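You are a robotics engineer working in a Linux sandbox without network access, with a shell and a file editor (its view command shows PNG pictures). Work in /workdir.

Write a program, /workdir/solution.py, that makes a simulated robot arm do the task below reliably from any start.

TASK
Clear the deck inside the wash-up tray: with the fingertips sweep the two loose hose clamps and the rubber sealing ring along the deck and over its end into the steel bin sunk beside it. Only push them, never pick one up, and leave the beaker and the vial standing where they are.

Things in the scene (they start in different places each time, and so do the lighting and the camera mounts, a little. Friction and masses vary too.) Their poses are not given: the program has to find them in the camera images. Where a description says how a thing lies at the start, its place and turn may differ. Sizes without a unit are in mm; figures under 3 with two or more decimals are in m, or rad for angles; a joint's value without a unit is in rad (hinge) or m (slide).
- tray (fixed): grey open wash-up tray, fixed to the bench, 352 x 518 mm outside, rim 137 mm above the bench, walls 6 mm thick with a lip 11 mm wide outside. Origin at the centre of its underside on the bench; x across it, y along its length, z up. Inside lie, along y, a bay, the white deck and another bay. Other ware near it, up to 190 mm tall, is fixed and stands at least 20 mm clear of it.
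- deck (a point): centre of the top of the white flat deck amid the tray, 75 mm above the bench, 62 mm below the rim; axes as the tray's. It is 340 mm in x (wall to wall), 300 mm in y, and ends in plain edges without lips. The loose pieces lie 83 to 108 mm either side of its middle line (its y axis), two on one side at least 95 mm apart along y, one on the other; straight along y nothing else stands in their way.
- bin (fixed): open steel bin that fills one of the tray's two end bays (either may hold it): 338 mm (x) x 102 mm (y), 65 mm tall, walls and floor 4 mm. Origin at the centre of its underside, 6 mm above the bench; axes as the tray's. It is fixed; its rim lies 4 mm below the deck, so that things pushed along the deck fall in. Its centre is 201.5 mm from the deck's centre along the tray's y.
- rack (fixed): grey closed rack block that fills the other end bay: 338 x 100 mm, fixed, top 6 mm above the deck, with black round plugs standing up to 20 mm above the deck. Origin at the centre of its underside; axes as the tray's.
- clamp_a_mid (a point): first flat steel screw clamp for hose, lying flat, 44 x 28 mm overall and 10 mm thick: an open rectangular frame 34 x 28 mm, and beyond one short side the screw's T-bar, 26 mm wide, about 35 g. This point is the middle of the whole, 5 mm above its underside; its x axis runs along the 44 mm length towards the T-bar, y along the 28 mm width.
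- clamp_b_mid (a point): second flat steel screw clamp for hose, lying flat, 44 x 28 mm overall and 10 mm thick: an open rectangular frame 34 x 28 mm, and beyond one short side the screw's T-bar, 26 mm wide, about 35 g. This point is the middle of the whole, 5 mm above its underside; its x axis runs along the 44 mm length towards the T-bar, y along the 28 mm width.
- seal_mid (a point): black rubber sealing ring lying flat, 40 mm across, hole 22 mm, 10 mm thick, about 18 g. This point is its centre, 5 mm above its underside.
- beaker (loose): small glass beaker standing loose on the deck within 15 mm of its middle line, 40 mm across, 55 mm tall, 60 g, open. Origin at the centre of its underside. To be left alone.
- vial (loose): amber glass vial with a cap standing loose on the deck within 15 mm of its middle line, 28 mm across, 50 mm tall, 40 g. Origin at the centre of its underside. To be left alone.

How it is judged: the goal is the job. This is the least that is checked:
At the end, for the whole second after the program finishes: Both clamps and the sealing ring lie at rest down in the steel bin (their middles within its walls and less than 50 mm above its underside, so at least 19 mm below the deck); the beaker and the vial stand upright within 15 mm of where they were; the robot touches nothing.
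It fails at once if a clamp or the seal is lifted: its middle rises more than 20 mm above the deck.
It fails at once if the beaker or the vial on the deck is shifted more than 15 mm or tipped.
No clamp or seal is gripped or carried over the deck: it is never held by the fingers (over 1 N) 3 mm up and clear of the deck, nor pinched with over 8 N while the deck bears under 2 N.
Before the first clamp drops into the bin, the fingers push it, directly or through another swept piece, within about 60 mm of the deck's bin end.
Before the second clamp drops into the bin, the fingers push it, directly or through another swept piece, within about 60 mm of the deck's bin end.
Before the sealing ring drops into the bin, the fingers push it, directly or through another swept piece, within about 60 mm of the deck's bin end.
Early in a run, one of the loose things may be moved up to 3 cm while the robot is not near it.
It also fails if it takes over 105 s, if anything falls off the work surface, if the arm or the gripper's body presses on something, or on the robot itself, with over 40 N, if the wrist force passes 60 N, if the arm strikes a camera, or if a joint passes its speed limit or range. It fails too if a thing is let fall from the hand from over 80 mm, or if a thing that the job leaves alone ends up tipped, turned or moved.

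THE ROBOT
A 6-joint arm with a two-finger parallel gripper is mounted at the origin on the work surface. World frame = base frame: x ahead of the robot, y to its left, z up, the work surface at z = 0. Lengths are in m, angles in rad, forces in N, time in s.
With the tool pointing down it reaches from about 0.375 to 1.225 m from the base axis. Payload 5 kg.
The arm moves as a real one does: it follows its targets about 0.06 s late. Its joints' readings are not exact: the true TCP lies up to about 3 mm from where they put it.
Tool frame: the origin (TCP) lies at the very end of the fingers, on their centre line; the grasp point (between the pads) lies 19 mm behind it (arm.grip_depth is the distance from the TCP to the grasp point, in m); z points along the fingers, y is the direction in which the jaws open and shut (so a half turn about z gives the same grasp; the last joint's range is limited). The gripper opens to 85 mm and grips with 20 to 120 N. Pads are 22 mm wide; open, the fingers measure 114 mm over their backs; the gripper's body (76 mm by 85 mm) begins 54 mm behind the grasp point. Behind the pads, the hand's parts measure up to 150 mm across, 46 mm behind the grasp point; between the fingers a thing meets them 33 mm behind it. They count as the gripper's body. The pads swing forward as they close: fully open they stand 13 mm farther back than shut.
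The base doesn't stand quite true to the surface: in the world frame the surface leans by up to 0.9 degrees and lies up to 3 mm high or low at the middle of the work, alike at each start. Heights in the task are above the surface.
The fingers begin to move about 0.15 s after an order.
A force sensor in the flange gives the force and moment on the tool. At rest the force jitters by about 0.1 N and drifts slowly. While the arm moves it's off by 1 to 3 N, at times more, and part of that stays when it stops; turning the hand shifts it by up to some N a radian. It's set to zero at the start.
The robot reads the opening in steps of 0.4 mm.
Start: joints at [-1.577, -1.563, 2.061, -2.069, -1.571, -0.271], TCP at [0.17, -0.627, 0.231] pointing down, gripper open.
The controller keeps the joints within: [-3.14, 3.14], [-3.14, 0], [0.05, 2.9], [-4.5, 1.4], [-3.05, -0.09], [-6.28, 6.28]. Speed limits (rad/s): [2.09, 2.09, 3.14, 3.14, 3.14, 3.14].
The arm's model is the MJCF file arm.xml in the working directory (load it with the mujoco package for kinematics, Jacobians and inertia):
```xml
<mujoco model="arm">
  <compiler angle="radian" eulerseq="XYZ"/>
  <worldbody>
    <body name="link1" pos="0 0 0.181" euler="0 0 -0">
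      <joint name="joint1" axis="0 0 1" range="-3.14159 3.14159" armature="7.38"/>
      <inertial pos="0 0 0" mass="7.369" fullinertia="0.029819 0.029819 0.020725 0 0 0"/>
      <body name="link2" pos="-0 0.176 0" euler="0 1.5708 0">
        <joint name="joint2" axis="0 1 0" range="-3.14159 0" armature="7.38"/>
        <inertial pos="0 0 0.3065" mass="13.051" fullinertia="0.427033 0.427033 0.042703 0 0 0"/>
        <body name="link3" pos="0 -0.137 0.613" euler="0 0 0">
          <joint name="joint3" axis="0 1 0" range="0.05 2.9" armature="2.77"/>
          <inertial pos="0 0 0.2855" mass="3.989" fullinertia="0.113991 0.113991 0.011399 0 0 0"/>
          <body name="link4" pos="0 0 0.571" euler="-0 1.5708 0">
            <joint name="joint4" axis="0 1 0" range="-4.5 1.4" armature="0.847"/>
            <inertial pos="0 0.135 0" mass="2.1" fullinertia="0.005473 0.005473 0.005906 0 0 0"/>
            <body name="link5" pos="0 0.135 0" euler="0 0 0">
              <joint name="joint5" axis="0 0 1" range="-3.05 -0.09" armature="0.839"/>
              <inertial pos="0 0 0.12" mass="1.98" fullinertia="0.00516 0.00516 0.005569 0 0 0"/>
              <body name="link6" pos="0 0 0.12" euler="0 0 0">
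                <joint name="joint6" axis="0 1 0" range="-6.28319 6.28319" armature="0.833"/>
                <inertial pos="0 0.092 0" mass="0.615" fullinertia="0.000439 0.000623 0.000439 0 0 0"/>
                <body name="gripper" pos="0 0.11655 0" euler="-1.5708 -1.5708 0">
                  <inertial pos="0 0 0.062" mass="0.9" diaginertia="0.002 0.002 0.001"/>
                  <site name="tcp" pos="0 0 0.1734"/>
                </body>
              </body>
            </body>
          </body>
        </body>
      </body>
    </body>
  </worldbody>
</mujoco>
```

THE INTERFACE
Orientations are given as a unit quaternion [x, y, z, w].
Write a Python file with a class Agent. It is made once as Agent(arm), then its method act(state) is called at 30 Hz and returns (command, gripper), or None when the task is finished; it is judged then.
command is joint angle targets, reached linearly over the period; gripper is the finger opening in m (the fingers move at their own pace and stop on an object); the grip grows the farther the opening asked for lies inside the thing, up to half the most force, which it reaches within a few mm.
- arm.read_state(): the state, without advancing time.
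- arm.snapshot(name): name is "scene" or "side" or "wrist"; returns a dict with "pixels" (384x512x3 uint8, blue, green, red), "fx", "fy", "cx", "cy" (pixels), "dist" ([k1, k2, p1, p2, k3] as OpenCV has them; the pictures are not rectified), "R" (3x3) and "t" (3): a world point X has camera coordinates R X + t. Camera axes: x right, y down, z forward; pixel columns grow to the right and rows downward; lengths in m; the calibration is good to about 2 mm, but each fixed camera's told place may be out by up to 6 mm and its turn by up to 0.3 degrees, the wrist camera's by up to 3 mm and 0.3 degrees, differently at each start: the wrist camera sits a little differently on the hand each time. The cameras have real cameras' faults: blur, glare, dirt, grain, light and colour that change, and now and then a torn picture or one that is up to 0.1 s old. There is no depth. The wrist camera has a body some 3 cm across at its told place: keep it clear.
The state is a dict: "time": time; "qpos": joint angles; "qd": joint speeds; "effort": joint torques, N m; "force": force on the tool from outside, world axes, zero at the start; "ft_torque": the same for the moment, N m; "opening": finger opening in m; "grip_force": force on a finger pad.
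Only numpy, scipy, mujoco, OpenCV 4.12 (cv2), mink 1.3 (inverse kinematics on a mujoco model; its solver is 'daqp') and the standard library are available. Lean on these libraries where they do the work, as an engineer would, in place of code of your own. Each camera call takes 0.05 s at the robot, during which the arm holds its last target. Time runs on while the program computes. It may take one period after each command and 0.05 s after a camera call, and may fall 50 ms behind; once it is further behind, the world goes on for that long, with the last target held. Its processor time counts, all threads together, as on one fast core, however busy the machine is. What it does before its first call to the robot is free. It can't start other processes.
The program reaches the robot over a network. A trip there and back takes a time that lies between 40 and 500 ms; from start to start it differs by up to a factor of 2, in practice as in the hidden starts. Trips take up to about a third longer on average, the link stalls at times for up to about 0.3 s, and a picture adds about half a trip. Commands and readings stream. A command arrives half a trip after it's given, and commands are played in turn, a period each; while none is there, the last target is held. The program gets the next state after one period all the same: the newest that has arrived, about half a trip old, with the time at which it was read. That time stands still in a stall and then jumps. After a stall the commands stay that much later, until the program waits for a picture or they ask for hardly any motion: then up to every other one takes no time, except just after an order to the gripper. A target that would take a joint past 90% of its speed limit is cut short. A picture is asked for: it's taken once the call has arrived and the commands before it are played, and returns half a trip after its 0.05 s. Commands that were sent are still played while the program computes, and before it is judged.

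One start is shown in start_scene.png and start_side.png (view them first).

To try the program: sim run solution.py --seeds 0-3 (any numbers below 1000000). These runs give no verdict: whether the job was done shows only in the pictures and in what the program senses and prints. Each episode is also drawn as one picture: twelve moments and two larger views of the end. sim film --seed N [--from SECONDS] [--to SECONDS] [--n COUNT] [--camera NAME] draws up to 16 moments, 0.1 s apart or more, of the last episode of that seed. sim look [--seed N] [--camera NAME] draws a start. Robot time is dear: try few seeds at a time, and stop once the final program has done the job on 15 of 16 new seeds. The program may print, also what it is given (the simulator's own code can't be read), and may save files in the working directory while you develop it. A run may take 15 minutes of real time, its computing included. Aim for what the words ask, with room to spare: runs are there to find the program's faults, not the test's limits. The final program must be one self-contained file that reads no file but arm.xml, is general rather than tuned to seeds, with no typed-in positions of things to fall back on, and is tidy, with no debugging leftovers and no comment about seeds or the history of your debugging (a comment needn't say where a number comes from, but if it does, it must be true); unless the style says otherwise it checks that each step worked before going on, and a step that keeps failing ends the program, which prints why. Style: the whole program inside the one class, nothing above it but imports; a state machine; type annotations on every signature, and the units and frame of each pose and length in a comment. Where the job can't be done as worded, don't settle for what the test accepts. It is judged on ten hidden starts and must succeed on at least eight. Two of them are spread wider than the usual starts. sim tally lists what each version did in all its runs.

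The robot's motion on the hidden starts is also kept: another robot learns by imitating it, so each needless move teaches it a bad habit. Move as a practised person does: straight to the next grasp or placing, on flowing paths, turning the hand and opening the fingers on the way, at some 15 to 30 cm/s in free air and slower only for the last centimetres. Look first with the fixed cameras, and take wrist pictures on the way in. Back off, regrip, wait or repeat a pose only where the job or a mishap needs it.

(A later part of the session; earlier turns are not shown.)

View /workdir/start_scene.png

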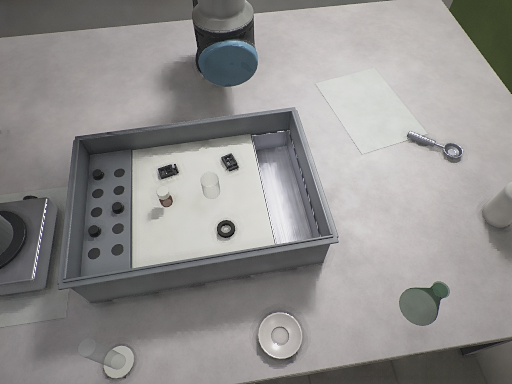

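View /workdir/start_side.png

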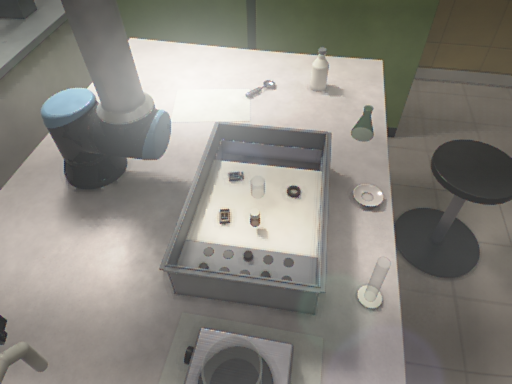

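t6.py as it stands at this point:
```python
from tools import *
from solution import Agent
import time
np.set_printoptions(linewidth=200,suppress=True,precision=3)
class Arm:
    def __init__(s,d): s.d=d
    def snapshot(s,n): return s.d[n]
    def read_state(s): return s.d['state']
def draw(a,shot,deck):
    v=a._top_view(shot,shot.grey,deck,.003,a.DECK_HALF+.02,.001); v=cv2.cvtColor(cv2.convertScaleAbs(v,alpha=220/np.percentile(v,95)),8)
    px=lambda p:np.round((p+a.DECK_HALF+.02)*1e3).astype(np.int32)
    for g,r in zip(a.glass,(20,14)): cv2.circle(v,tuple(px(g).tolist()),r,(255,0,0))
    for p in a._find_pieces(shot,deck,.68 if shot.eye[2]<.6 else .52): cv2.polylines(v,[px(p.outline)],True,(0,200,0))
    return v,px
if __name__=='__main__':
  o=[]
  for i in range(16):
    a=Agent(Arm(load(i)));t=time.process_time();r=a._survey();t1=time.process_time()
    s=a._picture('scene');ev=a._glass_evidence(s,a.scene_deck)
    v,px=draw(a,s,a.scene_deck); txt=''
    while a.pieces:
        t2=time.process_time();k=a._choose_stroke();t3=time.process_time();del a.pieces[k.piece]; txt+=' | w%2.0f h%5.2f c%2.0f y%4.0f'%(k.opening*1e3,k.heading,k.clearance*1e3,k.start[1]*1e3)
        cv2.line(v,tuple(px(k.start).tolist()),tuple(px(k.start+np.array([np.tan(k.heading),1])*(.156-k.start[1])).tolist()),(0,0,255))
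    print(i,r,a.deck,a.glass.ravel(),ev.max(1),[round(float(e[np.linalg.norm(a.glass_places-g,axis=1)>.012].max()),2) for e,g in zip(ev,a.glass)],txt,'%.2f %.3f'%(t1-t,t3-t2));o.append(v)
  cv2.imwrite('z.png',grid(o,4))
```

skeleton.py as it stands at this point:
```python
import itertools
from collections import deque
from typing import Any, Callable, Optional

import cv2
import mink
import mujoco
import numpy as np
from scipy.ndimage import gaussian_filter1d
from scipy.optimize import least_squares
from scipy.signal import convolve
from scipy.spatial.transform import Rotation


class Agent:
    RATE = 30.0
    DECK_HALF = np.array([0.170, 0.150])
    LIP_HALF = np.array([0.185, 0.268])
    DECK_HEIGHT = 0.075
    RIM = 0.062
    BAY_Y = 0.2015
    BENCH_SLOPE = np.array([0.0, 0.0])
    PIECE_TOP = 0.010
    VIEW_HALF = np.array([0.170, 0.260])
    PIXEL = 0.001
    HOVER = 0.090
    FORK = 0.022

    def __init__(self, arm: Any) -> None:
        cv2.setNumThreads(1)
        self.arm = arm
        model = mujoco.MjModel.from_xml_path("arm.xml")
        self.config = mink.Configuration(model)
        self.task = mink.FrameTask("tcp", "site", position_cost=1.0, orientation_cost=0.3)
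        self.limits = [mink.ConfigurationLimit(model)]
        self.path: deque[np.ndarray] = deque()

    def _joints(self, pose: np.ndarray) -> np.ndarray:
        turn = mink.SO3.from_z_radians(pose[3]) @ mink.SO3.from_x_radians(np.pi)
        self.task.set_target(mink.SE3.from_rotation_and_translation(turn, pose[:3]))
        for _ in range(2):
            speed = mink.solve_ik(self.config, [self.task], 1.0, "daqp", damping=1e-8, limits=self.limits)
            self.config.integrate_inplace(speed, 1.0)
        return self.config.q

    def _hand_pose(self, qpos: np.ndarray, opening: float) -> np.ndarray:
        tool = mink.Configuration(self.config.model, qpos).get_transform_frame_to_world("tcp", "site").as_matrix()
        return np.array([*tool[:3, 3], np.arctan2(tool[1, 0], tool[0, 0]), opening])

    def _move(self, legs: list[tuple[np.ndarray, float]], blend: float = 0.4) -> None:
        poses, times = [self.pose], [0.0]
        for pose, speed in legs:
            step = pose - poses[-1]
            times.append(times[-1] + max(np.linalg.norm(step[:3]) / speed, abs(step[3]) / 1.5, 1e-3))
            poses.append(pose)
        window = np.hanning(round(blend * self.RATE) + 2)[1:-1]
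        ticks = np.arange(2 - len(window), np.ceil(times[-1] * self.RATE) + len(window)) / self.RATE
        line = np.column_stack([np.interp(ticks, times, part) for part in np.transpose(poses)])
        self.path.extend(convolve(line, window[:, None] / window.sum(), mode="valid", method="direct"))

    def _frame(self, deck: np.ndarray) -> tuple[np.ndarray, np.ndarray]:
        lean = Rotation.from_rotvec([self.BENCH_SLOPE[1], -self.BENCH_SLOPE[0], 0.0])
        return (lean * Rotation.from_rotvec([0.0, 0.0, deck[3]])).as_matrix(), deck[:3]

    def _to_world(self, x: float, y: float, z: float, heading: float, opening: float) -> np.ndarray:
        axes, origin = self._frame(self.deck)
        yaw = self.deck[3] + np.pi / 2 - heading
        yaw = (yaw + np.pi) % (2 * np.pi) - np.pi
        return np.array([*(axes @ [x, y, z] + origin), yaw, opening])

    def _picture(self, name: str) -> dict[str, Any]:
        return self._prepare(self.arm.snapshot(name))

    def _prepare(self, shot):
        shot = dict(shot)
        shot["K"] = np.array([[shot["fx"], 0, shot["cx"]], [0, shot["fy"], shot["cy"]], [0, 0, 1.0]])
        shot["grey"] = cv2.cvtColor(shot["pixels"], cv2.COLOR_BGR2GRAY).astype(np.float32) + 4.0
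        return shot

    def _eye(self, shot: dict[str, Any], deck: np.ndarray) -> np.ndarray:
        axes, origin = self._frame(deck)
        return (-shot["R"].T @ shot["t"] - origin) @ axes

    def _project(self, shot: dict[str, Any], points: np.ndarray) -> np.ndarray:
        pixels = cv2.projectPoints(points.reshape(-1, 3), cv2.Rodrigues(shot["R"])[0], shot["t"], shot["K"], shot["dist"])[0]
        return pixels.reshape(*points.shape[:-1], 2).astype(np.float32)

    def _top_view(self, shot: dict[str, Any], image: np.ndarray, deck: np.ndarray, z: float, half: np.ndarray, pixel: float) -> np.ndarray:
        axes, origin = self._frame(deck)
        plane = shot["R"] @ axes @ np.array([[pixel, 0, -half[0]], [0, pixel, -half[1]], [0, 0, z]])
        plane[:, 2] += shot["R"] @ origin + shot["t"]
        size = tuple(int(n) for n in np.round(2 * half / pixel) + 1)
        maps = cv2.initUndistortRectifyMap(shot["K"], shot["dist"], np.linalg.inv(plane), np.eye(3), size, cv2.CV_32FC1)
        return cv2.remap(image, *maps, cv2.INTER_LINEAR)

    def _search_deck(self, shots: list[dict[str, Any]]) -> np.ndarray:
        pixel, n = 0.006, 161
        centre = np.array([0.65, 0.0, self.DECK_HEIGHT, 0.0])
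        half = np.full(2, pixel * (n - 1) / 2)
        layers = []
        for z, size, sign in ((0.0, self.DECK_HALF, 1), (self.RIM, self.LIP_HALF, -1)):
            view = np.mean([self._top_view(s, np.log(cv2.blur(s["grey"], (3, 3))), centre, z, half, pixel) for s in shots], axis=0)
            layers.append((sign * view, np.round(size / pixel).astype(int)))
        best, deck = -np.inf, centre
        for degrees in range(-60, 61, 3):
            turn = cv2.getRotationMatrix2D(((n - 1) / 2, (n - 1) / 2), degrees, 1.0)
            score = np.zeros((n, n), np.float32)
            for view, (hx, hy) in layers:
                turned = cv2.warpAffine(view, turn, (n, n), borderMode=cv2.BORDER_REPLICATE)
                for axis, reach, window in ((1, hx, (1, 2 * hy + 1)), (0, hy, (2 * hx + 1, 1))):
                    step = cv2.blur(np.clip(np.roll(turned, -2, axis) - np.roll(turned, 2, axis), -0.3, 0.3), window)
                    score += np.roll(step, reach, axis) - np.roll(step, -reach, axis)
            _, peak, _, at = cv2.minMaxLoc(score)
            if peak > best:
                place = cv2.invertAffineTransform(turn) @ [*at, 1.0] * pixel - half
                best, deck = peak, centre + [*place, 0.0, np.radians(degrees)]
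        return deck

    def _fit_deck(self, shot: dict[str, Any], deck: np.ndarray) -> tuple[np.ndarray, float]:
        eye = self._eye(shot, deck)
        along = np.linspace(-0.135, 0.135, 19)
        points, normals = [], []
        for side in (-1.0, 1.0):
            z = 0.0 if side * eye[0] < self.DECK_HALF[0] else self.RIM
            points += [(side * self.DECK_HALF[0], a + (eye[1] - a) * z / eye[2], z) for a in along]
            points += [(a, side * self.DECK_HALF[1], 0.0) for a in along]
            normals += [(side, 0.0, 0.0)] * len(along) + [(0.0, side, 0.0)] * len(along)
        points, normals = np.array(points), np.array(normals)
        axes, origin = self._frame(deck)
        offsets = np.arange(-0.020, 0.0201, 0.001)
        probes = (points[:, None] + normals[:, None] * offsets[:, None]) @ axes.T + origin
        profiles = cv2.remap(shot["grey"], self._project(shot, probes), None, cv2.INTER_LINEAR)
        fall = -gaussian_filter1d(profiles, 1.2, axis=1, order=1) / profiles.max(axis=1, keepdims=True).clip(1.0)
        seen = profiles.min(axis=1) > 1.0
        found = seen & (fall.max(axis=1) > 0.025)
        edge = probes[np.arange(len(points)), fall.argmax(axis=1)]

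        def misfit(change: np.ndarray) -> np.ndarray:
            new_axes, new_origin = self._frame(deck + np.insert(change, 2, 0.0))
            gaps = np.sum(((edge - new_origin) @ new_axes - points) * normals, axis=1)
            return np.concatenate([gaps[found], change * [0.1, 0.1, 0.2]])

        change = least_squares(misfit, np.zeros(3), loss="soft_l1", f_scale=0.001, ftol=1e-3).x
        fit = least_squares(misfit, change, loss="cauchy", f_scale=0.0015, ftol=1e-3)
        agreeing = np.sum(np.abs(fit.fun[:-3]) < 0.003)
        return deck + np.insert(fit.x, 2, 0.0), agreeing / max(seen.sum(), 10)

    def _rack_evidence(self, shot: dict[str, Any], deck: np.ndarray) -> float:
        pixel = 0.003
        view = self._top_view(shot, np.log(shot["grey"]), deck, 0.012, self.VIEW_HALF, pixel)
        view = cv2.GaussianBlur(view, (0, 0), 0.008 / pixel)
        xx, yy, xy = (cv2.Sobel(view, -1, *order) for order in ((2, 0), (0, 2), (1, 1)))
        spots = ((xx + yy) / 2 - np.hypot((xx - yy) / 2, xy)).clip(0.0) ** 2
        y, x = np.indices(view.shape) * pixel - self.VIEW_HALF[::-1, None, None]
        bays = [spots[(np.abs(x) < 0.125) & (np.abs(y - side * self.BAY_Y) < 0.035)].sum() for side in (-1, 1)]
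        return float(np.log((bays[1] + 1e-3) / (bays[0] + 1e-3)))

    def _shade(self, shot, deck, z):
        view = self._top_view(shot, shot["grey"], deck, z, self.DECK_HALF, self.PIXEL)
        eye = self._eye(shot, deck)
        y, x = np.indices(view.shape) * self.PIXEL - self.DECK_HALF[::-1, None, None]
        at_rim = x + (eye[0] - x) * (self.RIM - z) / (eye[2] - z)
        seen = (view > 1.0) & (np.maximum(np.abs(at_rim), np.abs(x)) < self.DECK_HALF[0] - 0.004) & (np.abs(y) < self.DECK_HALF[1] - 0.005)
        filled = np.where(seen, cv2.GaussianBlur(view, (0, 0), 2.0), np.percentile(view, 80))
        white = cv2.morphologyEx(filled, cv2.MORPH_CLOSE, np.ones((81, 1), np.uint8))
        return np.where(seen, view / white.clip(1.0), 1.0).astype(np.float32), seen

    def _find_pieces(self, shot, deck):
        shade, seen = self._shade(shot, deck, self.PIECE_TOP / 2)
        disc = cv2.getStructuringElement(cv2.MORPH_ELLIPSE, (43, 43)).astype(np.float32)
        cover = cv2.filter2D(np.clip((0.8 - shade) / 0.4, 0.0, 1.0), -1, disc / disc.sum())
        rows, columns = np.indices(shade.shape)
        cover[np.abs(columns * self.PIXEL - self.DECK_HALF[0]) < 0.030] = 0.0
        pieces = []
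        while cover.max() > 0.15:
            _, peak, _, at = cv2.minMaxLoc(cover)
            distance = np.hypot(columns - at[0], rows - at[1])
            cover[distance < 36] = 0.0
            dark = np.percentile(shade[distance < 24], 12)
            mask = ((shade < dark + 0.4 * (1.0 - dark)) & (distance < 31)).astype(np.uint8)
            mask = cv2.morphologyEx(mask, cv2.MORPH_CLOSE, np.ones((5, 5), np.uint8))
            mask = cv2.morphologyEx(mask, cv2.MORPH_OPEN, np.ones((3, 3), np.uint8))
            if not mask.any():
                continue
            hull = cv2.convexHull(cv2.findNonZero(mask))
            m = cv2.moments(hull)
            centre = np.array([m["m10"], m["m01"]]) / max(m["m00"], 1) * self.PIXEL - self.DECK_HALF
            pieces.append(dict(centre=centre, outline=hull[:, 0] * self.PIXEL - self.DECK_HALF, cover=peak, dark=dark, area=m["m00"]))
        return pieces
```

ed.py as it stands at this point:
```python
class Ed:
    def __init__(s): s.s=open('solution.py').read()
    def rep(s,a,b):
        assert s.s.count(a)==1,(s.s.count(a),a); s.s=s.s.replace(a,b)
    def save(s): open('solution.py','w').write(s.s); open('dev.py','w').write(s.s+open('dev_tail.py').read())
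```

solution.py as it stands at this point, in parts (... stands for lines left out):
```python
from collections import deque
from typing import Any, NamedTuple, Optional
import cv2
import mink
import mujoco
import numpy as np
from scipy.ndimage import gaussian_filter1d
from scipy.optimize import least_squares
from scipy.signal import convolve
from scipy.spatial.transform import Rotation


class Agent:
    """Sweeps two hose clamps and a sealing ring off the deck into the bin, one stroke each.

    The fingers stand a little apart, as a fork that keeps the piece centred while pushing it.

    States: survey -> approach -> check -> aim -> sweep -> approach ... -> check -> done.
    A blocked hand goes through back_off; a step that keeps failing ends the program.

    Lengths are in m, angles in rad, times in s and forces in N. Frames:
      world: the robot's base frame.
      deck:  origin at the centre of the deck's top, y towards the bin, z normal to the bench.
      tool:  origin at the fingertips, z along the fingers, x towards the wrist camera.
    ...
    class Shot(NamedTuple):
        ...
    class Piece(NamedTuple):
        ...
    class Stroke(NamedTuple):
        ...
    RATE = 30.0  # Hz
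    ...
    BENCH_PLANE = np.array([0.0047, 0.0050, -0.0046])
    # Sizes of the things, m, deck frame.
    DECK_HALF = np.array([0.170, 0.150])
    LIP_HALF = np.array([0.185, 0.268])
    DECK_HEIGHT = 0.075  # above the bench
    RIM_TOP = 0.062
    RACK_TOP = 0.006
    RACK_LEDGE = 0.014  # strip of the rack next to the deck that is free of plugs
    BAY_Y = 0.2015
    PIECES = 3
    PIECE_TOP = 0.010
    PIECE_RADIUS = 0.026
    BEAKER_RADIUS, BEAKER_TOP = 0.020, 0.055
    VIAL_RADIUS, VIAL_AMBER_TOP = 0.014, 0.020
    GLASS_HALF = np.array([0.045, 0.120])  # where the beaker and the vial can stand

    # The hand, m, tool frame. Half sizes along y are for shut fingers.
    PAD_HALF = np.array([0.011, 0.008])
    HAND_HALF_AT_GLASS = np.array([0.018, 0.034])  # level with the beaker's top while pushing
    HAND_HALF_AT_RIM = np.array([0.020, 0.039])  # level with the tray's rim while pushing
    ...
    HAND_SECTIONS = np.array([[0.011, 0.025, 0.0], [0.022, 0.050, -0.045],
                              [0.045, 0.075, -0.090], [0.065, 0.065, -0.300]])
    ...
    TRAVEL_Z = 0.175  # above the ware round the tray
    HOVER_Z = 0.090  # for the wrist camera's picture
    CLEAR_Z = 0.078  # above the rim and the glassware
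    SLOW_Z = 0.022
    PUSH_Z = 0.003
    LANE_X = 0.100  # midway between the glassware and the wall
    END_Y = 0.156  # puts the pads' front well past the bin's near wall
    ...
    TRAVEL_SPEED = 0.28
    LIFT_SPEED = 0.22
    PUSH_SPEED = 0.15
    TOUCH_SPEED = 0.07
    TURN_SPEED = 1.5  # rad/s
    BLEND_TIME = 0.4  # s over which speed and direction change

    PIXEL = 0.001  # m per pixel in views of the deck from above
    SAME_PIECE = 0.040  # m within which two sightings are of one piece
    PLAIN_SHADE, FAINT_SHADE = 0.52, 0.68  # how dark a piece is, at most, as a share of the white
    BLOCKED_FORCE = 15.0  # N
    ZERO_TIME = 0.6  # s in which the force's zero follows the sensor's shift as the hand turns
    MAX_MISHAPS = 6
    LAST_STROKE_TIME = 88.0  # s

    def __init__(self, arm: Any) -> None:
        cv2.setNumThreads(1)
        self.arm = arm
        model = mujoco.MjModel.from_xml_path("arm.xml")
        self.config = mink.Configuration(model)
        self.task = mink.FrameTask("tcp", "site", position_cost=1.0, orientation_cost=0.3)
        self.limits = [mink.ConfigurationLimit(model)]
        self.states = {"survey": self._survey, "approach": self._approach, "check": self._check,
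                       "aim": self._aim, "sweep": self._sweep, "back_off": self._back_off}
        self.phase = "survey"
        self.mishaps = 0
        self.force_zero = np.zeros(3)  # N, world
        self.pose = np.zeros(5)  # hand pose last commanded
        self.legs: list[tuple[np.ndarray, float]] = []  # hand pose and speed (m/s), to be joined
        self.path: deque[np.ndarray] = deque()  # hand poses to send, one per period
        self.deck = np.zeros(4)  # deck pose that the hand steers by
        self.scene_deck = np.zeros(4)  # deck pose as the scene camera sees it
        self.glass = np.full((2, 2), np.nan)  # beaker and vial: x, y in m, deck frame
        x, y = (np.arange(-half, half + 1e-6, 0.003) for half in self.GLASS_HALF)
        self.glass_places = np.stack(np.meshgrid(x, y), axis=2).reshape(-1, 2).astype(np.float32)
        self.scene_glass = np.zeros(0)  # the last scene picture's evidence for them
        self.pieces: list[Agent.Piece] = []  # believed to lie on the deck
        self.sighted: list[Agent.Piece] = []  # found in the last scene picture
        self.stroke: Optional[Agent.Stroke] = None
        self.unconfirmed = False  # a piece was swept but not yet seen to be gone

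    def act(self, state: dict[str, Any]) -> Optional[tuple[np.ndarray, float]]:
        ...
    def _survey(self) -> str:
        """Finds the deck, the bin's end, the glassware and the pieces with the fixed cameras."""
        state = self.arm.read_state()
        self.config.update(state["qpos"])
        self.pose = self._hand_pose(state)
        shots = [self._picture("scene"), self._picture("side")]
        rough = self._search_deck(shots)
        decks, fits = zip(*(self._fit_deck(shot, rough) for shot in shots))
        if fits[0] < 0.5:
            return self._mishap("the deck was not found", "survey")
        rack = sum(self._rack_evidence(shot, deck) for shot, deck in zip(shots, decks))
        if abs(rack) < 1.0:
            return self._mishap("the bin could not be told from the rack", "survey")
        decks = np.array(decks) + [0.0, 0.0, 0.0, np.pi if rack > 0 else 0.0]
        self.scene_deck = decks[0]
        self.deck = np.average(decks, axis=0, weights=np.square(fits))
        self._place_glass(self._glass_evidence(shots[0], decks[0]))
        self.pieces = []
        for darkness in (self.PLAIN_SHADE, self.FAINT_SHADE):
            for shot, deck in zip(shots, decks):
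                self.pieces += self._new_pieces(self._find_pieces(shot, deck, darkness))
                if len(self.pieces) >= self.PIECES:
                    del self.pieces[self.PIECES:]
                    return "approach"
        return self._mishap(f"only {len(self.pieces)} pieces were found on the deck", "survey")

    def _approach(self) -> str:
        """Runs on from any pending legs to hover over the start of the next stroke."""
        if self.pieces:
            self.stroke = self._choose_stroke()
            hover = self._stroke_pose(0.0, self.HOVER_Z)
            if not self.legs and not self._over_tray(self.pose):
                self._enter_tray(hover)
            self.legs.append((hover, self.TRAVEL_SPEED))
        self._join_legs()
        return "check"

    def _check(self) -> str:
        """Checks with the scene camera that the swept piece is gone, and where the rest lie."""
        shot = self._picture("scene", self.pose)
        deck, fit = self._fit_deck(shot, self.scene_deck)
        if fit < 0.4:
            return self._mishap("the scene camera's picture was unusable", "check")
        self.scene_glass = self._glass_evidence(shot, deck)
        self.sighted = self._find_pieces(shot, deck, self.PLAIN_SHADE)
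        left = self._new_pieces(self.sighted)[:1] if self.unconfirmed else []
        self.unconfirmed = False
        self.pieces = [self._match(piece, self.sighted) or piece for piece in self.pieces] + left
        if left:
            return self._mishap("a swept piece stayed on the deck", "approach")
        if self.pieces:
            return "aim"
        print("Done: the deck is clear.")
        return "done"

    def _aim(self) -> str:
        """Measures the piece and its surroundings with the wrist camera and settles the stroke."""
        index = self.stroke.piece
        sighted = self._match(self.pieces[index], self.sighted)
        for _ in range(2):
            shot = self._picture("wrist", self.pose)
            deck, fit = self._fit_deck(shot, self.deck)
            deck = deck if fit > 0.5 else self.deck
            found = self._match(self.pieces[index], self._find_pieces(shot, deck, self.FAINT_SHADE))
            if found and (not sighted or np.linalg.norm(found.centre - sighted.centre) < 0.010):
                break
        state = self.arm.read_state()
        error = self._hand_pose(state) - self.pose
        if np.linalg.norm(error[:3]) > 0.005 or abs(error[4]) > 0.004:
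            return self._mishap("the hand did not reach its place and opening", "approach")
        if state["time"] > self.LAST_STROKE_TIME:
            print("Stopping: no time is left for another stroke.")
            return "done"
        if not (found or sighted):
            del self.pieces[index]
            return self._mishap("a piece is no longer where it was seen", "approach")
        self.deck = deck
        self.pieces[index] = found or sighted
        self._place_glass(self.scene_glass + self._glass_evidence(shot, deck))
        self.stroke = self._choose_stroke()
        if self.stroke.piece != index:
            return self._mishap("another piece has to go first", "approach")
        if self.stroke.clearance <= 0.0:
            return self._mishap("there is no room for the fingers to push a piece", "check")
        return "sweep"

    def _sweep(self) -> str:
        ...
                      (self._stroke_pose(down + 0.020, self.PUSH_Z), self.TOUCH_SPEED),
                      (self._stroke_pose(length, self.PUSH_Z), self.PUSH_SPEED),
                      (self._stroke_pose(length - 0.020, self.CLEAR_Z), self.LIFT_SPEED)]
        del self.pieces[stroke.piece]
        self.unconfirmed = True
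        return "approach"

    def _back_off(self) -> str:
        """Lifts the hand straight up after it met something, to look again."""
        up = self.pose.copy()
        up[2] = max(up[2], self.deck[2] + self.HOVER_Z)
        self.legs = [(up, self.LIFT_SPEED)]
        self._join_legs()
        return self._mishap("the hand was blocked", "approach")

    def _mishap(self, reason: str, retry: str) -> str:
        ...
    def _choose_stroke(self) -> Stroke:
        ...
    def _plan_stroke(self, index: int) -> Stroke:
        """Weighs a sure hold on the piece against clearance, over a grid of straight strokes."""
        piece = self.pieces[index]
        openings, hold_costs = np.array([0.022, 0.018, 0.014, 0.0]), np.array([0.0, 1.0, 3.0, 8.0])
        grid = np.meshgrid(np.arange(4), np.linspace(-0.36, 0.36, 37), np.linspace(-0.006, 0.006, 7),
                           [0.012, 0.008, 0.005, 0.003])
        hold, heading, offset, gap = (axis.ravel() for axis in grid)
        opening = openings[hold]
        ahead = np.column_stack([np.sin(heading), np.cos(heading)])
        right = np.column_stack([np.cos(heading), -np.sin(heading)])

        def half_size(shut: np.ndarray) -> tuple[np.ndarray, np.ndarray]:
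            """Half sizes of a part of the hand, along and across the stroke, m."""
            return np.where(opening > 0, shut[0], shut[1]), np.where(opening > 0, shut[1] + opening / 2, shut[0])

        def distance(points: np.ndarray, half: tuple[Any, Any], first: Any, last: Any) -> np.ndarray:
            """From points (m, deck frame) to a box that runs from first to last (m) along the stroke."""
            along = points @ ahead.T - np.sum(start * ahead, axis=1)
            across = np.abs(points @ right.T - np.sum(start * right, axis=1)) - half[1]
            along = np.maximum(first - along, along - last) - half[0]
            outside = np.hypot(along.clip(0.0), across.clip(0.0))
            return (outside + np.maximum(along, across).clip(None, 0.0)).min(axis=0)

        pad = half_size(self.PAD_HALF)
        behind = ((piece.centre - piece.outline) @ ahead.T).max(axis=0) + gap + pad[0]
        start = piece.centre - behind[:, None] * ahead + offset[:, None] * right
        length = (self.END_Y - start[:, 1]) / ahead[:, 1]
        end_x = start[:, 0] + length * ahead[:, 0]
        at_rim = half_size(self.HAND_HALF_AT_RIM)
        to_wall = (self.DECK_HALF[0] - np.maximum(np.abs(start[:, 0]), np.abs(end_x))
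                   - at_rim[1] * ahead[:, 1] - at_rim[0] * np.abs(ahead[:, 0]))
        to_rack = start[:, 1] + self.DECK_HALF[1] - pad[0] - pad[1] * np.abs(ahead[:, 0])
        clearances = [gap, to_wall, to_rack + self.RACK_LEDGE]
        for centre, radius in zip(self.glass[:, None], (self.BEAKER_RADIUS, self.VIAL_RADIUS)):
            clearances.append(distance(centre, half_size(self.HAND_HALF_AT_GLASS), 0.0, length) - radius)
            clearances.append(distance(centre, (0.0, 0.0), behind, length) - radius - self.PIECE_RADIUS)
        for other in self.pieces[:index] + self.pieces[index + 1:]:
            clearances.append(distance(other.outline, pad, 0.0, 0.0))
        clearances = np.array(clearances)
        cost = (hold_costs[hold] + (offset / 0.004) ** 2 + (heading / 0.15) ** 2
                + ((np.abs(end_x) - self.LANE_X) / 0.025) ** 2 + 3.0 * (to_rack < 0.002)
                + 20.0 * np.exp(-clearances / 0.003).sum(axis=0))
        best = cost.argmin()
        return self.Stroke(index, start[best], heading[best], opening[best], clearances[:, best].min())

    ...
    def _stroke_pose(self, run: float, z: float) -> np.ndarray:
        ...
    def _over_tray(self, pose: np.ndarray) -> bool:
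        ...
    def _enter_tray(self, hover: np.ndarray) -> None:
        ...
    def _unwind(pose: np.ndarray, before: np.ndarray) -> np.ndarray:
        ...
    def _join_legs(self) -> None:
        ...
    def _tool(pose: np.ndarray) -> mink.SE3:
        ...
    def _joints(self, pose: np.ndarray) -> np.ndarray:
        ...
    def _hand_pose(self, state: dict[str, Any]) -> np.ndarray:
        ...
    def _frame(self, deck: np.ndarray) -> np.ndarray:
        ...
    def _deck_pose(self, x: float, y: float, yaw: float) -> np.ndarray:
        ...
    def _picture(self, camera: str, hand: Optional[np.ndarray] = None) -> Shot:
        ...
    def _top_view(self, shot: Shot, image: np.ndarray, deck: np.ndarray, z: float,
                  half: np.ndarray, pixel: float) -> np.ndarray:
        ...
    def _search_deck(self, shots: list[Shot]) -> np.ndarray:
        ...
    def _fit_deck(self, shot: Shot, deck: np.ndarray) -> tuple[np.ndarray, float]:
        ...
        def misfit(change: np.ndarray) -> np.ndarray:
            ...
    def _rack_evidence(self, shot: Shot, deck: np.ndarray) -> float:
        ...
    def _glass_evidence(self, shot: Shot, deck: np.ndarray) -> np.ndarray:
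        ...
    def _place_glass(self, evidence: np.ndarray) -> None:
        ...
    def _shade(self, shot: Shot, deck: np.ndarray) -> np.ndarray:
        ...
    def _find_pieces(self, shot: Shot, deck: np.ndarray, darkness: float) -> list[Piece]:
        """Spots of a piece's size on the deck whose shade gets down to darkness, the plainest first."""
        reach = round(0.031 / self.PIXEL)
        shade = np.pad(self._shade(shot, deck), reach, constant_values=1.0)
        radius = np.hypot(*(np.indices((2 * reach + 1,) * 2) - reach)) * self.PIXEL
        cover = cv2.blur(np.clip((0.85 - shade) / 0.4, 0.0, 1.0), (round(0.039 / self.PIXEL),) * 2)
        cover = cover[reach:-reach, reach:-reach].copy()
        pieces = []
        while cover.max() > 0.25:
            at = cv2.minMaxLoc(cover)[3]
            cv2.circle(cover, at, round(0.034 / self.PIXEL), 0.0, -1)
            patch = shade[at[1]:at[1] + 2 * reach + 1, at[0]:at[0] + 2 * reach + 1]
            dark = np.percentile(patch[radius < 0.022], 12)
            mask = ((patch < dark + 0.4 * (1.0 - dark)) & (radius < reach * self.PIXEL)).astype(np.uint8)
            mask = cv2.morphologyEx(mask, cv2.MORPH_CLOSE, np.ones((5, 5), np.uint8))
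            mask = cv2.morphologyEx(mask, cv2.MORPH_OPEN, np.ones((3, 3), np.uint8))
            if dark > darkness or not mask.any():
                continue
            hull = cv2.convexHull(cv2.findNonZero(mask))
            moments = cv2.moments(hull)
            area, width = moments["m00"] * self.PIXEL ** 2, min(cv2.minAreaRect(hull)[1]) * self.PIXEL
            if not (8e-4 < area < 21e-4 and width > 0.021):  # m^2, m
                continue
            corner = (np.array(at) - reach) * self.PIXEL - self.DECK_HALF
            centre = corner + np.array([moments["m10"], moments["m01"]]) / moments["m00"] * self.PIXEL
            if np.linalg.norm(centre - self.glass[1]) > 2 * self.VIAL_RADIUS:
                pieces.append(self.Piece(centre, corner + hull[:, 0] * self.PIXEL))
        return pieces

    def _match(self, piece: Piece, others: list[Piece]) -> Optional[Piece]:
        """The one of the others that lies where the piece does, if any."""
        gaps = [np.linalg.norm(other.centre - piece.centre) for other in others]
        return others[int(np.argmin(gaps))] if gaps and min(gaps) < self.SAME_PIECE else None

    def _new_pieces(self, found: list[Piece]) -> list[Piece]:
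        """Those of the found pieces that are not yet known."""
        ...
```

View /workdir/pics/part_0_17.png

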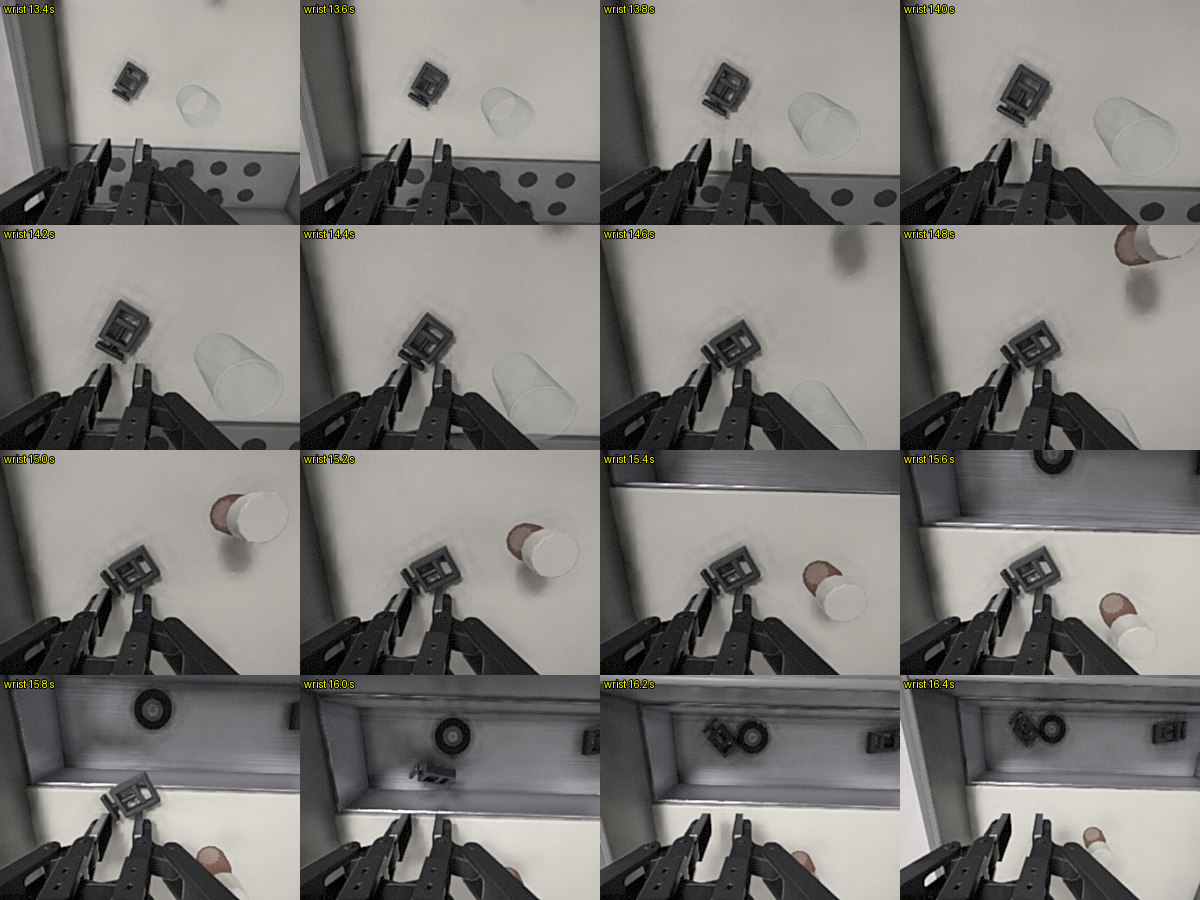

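```bash
cd /workdir; cat > mc.py <<'E'
from solution import Agent
import numpy as np,collections
r=np.random.default_rng(0);a=Agent(None);a.deck=np.array([.56,0,.073,0])
def outline(kind,c):
    if kind: t=np.linspace(0,6.28,20);return c+.021*np.c_[np.cos(t),np.sin(t)]
    t=r.uniform(0,6.28);R=np.array([[np.cos(t),-np.sin(t)],[np.sin(t),np.cos(t)]]);return c+np.array([[1,1],[1,-1],[-1,-1],[-1,1]])*[.023,.015]@R.T
for mode in['none','piece','glass']:
    C=collections.Counter();N=400
    for n in range(N):
        x=r.uniform(.083,.108,3)*[-1,-1,1];y=[r.uniform(.048,.092),-r.uniform(.048,.092),r.uniform(-.09,.09)]
        P=np.c_[x,y];s=r.choice([-1,1]);G=np.c_[r.uniform(-.015,.015,2),r.uniform(.03,.085,2)*[s,-s]]
        t=r.uniform(0,6.28);d=r.uniform(.02,.03)*np.array([np.cos(t),np.sin(t)])
        if mode=='piece':P[r.integers(3)]+=d
        if mode=='glass':G[r.integers(2)]+=d
        k=r.integers(3);a.pieces=[a.Piece(p,outline(i==k,p)) for i,p in enumerate(P)];a.glass=G;tags=set()
        while a.pieces:
            st=a._choose_stroke();p=a.pieces.pop(st.piece)
            tags.add('w%.0f'%(st.opening*1e3))
            if st.clearance<=0:tags.add('infeasible')
            elif st.clearance<.004:tags.add('c<4')
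            elif st.clearance<.007:tags.add('c<7')
            if st.start[1]<-.137:tags.add('rack')
            if any(q.centre[0]*p.centre[0]>0 and q.centre[1]>p.centre[1] for q in a.pieces):tags.add('chain')
        C.update(tags)
    print(mode,{k:round(v/N,3) for k,v in sorted(C.items())})
E
python mc.py
cat > st.py <<'E'
from t6 import *
for f in sorted(glob.glob('data/r_*.pkl')):
    log,shots,deck,sdeck=pickle.load(open(f,'rb'));V=[]
    for r in (shots[-3],shots[-1]):
        a=Agent(Arm({'w':r[1]}));s=a._picture('w')
        v=a._top_view(s,np.log(s.grey.clip(1)),deck,-.06,np.array([.165,.25]),.002)[-46:]
        V.append(v)
    for sh in (0,1,2):
        ok=cv2.erode(np.minimum(*V),np.ones((25,25)))>1.5
        d=V[0]-np.roll(V[1],sh,1); d=cv2.GaussianBlur(d,(0,0),1.5)-cv2.GaussianBlur(d,(0,0),6)
        print(f,sh,np.abs(d[:,5:][ok[:,5:]]).max().round(3),end=' ')
    print()
E
python st.py
```

```text
none {'c<7': 0.007, 'rack': 0.01, 'w22': 1.0}
piece {'c<4': 0.003, 'c<7': 0.09, 'rack': 0.058, 'w0': 0.095, 'w14': 0.013, 'w18': 0.142, 'w22': 1.0}
glass {'c<7': 0.037, 'w0': 0.033, 'w14': 0.007, 'w18': 0.075, 'w22': 1.0}
data/r_5206_868.pkl 0 0.062 data/r_5206_868.pkl 1 0.349 data/r_5206_868.pkl 2 0.633 
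data/r_5250_-1510.pkl 0 0.06 data/r_5250_-1510.pkl 1 0.376 data/r_5250_-1510.pkl 2 0.718 
data/r_5562_722.pkl 0 0.016 data/r_5562_722.pkl 1 0.195 data/r_5562_722.pkl 2 0.533 
data/r_5646_-373.pkl 0 0.145 data/r_5646_-373.pkl 1 0.325 data/r_5646_-373.pkl 2 0.61 
data/r_6011_-508.pkl 0 0.101 data/r_6011_-508.pkl 1 0.257 data/r_6011_-508.pkl 2 0.499 
data/r_6215_-901.pkl 0 0.164 data/r_6215_-901.pkl 1 0.268 data/r_6215_-901.pkl 2 0.504
```

```bash
cd /workdir; cat > fp.py <<'E'
import re,sys
src=open('solution.py').read()
src=src.replace("if not (8e-4 < area","self.dbg.append((np.array(at)-[170,150],dark,area*1e6,width*1e3))\n            if not (8e-4 < area").replace("cover.max() > 0.25","cover.max() > 0.15")
ns={};exec(src,ns);A=ns['Agent']
from t6 import *
rows=[]
def go(name,n,r,pose,deck):
    a=A(Arm({n:r}));a.dbg=[];s=a._picture(n,pose);k,q=a._fit_deck(s,deck);a.glass[:]=9;a._find_pieces(s,k,.8)
    for d in a.dbg: rows.append((n,name,*d))
for i in range(16):
    d=load(i);a=Agent(Arm(d));a._survey()
    for n in('scene','side'):go(i,n,d[n],None,a.scene_deck)
for f in glob.glob('data/r_*.pkl'):
    log,shots,deck,sd=pickle.load(open(f,'rb'))
    for n,r,pose,ph in shots:
        if ph!='done' and ph!='settle': go(f,n,r,pose if ph!='survey' else None,sd)
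for n in('scene','side','wrist'):
    R=[r for r in rows if r[0]==n]
    good=[r for r in R if r[4]>1050 and r[3]<.5 and abs(r[2][0])>75 and r[5]>21]
    print(n,len(good),'dark',np.percentile([r[3] for r in good],[0,50,95,100]),'area',np.percentile([r[4] for r in good],[0,5,50,100]))
    for r in R:
        if not any(r is g for g in good) and r[4]>720 and r[3]<.7 and r[5]>21: print('   ',r[1],r[2],'d%.2f a%.0f w%.0f'%r[3:])
E
python fp.py
```

```text
scene 96 dark [0.117 0.227 0.367 0.408] area [1133.5 1293.  1377.5 1547. ]
    0 [  1 -47] d0.51 a768 w27
    1 [ 6 67] d0.40 a900 w28
    1 [120 -36] d0.56 a729 w23
    3 [  8 -29] d0.58 a1174 w30
    4 [  2 -70] d0.44 a897 w28
    4 [ 52 -71] d0.55 a1248 w31
    5 [-13 -50] d0.45 a932 w28
    6 [-6 44] d0.48 a838 w27
    7 [ 6 46] d0.50 a980 w31
    8 [-3 40] d0.51 a784 w28
    10 [ 14 -49] d0.42 a970 w27
    11 [-12 -55] d0.41 a766 w27
    13 [  7 -55] d0.53 a1064 w38
    15 [ -8 -52] d0.47 a1104 w32
    data/r_6011_-508.pkl [-1 43] d0.50 a1084 w32
    data/r_6011_-508.pkl [-2 43] d0.51 a1160 w32
    data/r_6011_-508.pkl [-2 43] d0.51 a1090 w32
    data/r_5206_868.pkl [-13 -50] d0.45 a932 w28
    data/r_5206_868.pkl [-13 -50] d0.45 a1188 w35
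    data/r_5206_868.pkl [ 13 -72] d0.69 a1289 w29
    data/r_5206_868.pkl [-12 -50] d0.54 a828 w28
    data/r_5206_868.pkl [-14 -50] d0.45 a1181 w31
    data/r_5206_868.pkl [ 12 -72] d0.69 a1278 w28
    data/r_6215_-901.pkl [-5 59] d0.59 a1034 w29
    data/r_6215_-901.pkl [-6 59] d0.59 a1222 w31
    data/r_6215_-901.pkl [-6 58] d0.60 a1362 w32
    data/r_6215_-901.pkl [-6 59] d0.64 a1195 w31
    data/r_5250_-1510.pkl [-9 78] d0.47 a846 w27
    data/r_5250_-1510.pkl [-8 78] d0.48 a1469 w38
    data/r_5250_-1510.pkl [18 56] d0.66 a1090 w28
    data/r_5250_-1510.pkl [-9 78] d0.46 a1402 w36
    data/r_5250_-1510.pkl [17 56] d0.66 a1052 w27
    data/r_5250_-1510.pkl [-7 78] d0.48 a1524 w38
    data/r_5250_-1510.pkl [15 52] d0.62 a1042 w27
    data/r_5250_-1510.pkl [-10  78] d0.57 a744 w27
    data/r_5562_722.pkl [ -9 -66] d0.57 a746 w26
    data/r_5562_722.pkl [-10 -65] d0.52 a927 w27
    data/r_5562_722.pkl [ 39 -67] d0.64 a878 w23
    data/r_5562_722.pkl [-10 -65] d0.52 a904 w27
    data/r_5562_722.pkl [-146  127] d0.68 a1003 w26
    data/r_5562_722.pkl [ -9 -65] d0.52 a819 w27
    data/r_5562_722.pkl [ -9 -65] d0.54 a874 w27
    data/r_5646_-373.pkl [-6 44] d0.48 a838 w27
    data/r_5646_-373.pkl [ 95 -55] d0.25 a985 w29
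    data/r_5646_-373.pkl [-7 45] d0.48 a872 w28
    data/r_5646_-373.pkl [-7 50] d0.45 a864 w28
    data/r_5646_-373.pkl [96 73] d0.31 a973 w28
    data/r_5646_-373.pkl [-7 45] d0.45 a878 w28
    data/r_5646_-373.pkl [-7 45] d0.45 a885 w28
side 64 dark [0.157 0.278 0.402 0.486] area [1094.5 1150.  1323.  1474. ]
    0 [ -3 -58] d0.49 a963 w26
    1 [ 2 65] d0.38 a880 w26
    2 [-2 48] d0.38 a851 w27
    3 [  2 -40] d0.47 a808 w27
    4 [ -1 -72] d0.44 a1052 w26
    6 [-9 54] d0.44 a956 w26
    7 [ 7 38] d0.50 a762 w27
    8 [-1 46] d0.48 a758 w28
    9 [  0 -55] d0.46 a862 w26
    10 [  8 -50] d0.44 a885 w26
    11 [-11 -45] d0.47 a822 w30
    13 [  4 -72] d0.55 a1079 w26
    14 [ 1 75] d0.47 a780 w28
    15 [-103   71] d0.56 a1428 w39
    data/r_6011_-508.pkl [-3 40] d0.50 a759 w28
    data/r_6215_-901.pkl [-8 60] d0.51 a866 w28
    data/r_5250_-1510.pkl [-94  48] d0.51 a1298 w37
    data/r_5250_-1510.pkl [-82 -62] d0.51 a1435 w35
    data/r_5250_-1510.pkl [-11  92] d0.64 a1011 w27
    data/r_5562_722.pkl [ -9 -56] d0.54 a932 w26
    data/r_5646_-373.pkl [-9 54] d0.44 a956 w26
wrist 19 dark [0.112 0.258 0.356 0.4  ] area [1079.   1227.95 1347.   1517.5 ]
    data/r_6011_-508.pkl [ 4 51] d0.50 a1650 w34
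    data/r_6011_-508.pkl [-5 18] d0.58 a785 w30
    data/r_6011_-508.pkl [ 6 41] d0.57 a1200 w33
    data/r_5206_868.pkl [ -4 -68] d0.59 a917 w22
    data/r_6215_-901.pkl [79 53] d0.18 a979 w35
    data/r_6215_-901.pkl [-11  46] d0.53 a1310 w29
    data/r_6215_-901.pkl [-8 64] d0.53 a1036 w25
    data/r_6215_-901.pkl [  9 -77] d0.67 a2206 w48
    data/r_6215_-901.pkl [137 -78] d0.66 a1905 w39
    data/r_6215_-901.pkl [ 75 -78] d0.69 a1760 w39
    data/r_5250_-1510.pkl [ 8 60] d0.58 a1328 w29
    data/r_5250_-1510.pkl [-6 63] d0.52 a1234 w25
    data/r_5646_-373.pkl [ 62 -66] d0.59 a733 w29
    data/r_5646_-373.pkl [-3 43] d0.49 a822 w29
```

```bash
cd /workdir; python - <<'E'
from ed import Ed
e=Ed();rep=e.rep
rep("= 0.52, 0.68","= 0.47, 0.68")
rep("    LAST_STROKE_TIME = 88.0  # s\n","")
rep('''        state = self.arm.read_state()
        error = self._hand_pose(state) - self.pose
''','''        error = self._hand_pose(self.arm.read_state()) - self.pose
''')
rep('''        if state["time"] > self.LAST_STROKE_TIME:
            print("Stopping: no time is left for another stroke.")
            return "done"
''','')
rep("approach ... -> check -> done.","approach ... check -> settle -> done.")
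rep('''"aim": self._aim, "sweep": self._sweep, "back_off": self._back_off}''','''"aim": self._aim, "sweep": self._sweep, "settle": self._settle,
                       "back_off": self._back_off}''')
rep('''        self.sighted: list[Agent.Piece] = []  # found in the last scene picture
''','''        self.sighted: list[Agent.Piece] = []  # found in the last scene picture
        self.clutter: list[Agent.Piece] = []  # shadows and dirt that look like pieces from the start
''')
rep('''        self.scene_glass = np.zeros(0)''','''        self.first_glass = self.glass.copy()  # the same, at the start
        self.scene_glass = np.zeros(0)''')
rep('''        self._place_glass(self._glass_evidence(shots[0], decks[0]))
''','''        self._place_glass(self._glass_evidence(shots[0], decks[0]))
        self.first_glass = self.glass.copy()
''')
rep('''                    del self.pieces[self.PIECES:]
''','''                    del self.pieces[self.PIECES:]
                    self.clutter = self._new_pieces(self._find_pieces(shots[0], decks[0], self.FAINT_SHADE))
''')
rep('''        self.sighted = self._find_pieces(shot, deck, self.PLAIN_SHADE)
''','''        self.sighted = [piece for piece in self._find_pieces(shot, deck, self.PLAIN_SHADE)
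                        if not self._match(piece, self.clutter, self.SAME_PLACE)]
''')
rep('''        if self.pieces:
            return "aim"
        print("Done: the deck is clear.")
        return "done"
''','''        return "aim" if self.pieces else "settle"
''')
rep("if found and (not sighted or np.linalg.norm(found.centre - sighted.centre) < 0.010):","if found and (not sighted or self._match(found, [sighted], self.SAME_PLACE)):")
rep('''    SAME_PIECE = 0.040  # m within which two sightings are of one piece
''','''    SAME_PIECE = 0.040  # m within which two sightings are of one piece
    SAME_PLACE = 0.010  # m within which two sightings agree
''')
rep('''    def _match(self, piece: Piece, others: list[Piece]) -> Optional[Piece]:
        """The one of the others that lies where the piece does, if any."""''','''    def _match(self, piece: Piece, others: list[Piece], within: float = SAME_PIECE) -> Optional[Piece]:
        """The nearest of the others to the piece, if it lies within the distance (m)."""''')
rep("min(gaps) < self.SAME_PIECE","min(gaps) < within")
rep('''            if np.linalg.norm(centre - self.glass[1]) > 2 * self.VIAL_RADIUS:
''','''            # The vial is dark too, and stands by the middle line.
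            if min(abs(centre[0]), np.linalg.norm(centre - self.glass[1])) > 2 * self.VIAL_RADIUS:
''')
rep('''    def _back_off(self)''','''    def _settle(self) -> str:
        """Watches the bin with the wrist camera until nothing in it moves, and reports."""
        self._place_glass(self.scene_glass)
        shift = np.linalg.norm(self.glass - self.first_glass, axis=1)
        print(f"The deck is clear. Beaker and vial are {shift[0]:.3f} and {shift[1]:.3f} m from where they were seen.")
        before = self._picture("wrist", self.pose)
        for _ in range(12):
            shot = self._picture("wrist", self.pose)
            if self._bin_is_still(before, shot):
                print("Done: all is at rest in the bin.")
                return "done"
            before = shot
        print("Stopping: something in the bin does not come to rest.")
        return "done"

    def _back_off(self)''')
rep('''    def _match(self''','''    def _bin_is_still(self, before: Shot, after: Shot) -> bool:
        """Whether two pictures show the bin's floor alike, but for broad changes of light."""
        centre = self._frame(self.deck) @ [0.0, self.BAY_Y, 0.0, 1.0]
        bay = self._deck_pose(*centre[:2], self.deck[3])
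        views = [self._top_view(shot, shot.grey, bay, self.BIN_FLOOR, self.BIN_HALF, 2 * self.PIXEL)
                 for shot in (before, after)]
        seen = cv2.erode(np.minimum(*views), np.ones((9, 9), np.uint8)) > 5.0
        change = np.log(views[0].clip(1.0) / views[1].clip(1.0)) * seen
        local = cv2.GaussianBlur(change, (0, 0), 1.5) - cv2.GaussianBlur(change, (0, 0), 6.0)
        return bool(np.abs(local).max() < 0.3)

    def _match(self''')
rep('''    BAY_Y = 0.2015
''','''    BAY_Y = 0.2015
    BIN_HALF = np.array([0.165, 0.047])  # inside
    BIN_FLOOR = -0.065
''')
e.save()
s=e.s.replace("[0.0, 1.0, 3.0, 8.0]","[0.0, 1.0, 3.0, -50.0 if len(self.pieces) > 1 else 8.0]").replace("[0.012, 0.008, 0.005, 0.003])","[0.012, 0.008, 0.005, 0.003] if len(self.pieces) > 1 else [piece.centre[1] + 0.1485 - 0.032])").replace("3.0 * (to_rack < 0.002)","0.0").replace("to_rack + self.RACK_LEDGE]","to_rack + self.RACK_LEDGE + 0.01]")
open('forced.py','w').write(s+open('dev_tail.py').read())
E
sim run forced.py --seeds 11,13
```

```text
seed 11: ran (22.82 s)
  peaks (forces smoothed over 0.04 s; joint_speed as a share of its limit): {'wrist_N': 3.18, 'joint_speed': 0.68}
  printed:
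      0.8 survey>approach cpu0.25 [[85, 9], [-99, 81], [-105, -85]] [ -3  45  -9 -48]
      4.1 check>aim cpu0.06 [[86, 8], [-97, 82], [-105, -85]] [ -3  45  -9 -48]
      4.6 aim>sweep cpu0.09 [[87, 11], [-97, 82], [-105, -85]] [ -3  45  -9 -48] [ -0.   3.   0. -23.] w0 h0.04 c12
      9.9 check>aim cpu0.06 [[-99, 82], [-103, -84]] [ -3  45  -9 -48]
     10.4 aim>sweep cpu0.08 [[-99, 83], [-103, -84]] [ -6  45 -12 -48] [ -1.  -1.  -0. -25.] w0 h0.00 c12
     14.3 check>aim cpu0.07 [[-102, -85]] [ -6  45 -12 -48]
     14.7 aim>sweep cpu0.04 [[-100, -84]] [ -3  45  -9 -51] [ -1.   1.  -0. -12.] w22 h0.00 c20
     18.9 check>settle cpu0.05 [] [ -3  45  -9 -51]
    The deck is clear. Beaker and vial are 0.003 and 0.000 m from where they were seen.
    Done: all is at rest in the bin.
    saved r_5214_-1028
seed 13: ran (25.52 s)
  peaks (forces smoothed over 0.04 s; joint_speed as a share of its limit): {'wrist_N': 3.44, 'joint_speed': 0.47}
  printed:
      0.9 survey>approach cpu0.18 [[105, -83], [99, 57], [-103, -85]] [  9  57   6 -60]
      5.4 check>aim cpu0.07 [[105, -83], [99, 59], [-102, -85]] [  9  57   6 -60]
      5.9 aim>sweep cpu0.08 [[105, -83], [99, 59], [-103, -86]] [  9  57   3 -60] [-1. -0. -0. -7.] w0 h0.00 c12
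     12.0 check>aim cpu0.07 [[106, -82], [99, 58]] [  9  57   3 -60]
    Trying again: the hand did not reach its place and opening.
     12.6 aim>approach cpu0.04 [[106, -82], [99, 58]] [  9  57   3 -60] [-1. -0. -0. -7.] w0 h0.00 c12
     13.5 check>aim cpu0.07 [[106, -82], [99, 57]] [  9  57   3 -60]
    Trying again: the hand did not reach its place and opening.
     14.1 aim>approach cpu0.05 [[106, -82], [99, 57]] [  9  57   3 -60] [-1. -0. -0. -7.] w0 h0.00 c12
     15.1 check>aim cpu0.08 [[106, -82], [99, 58]] [  9  57   3 -60]
    Trying again: the hand did not reach its place and opening.
     15.6 aim>approach cpu0.03 [[106, -82], [99, 58]] [  9  57   3 -60] [-1. -0. -0. -7.] w0 h0.00 c12
     16.6 check>aim cpu0.04 [[105, -82], [99, 58]] [  9  57   3 -60]
    Trying again: the hand did not reach its place and opening.
     17.2 aim>approach cpu0.05 [[105, -82], [99, 58]] [  9  57   3 -60] [-1. -0. -0. -7.] w0 h0.00 c12
     18.2 check>aim cpu0.06 [[106, -82], [99, 58]] [  9  57   3 -60]
    Trying again: the hand did not reach its place and opening.
     18.8 aim>approach cpu0.04 [[106, -82], [99, 58]] [  9  57   3 -60] [-1. -0. -0. -7.] w0 h0.00 c12
     19.7 check>aim cpu0.05 [[106, -82], [99, 57]] [  9  57   3 -60]
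    Trying again: the hand did not reach its place and opening.
     20.3 aim>approach cpu0.05 [[106, -82], [99, 57]] [  9  57   3 -60] [-1. -0. -0. -7.] w0 h0.00 c12
     21.3 check>aim cpu0.06 [[106, -82], [99, 58]] [  9  57   3 -60]
    Stopping: the hand did not reach its place and opening.
     22.1 aim>done cpu0.03 [[106, -82], [99, 58]] [  9  57   3 -60] [-1. -0. -0. -7.] w0 h0.00 c12
    saved r_5938_200
seed 11 drawn, picture: /workdir/pics/film_32_11.png
seed 13 drawn, picture: /workdir/pics/film_32_13.png
2 run
```

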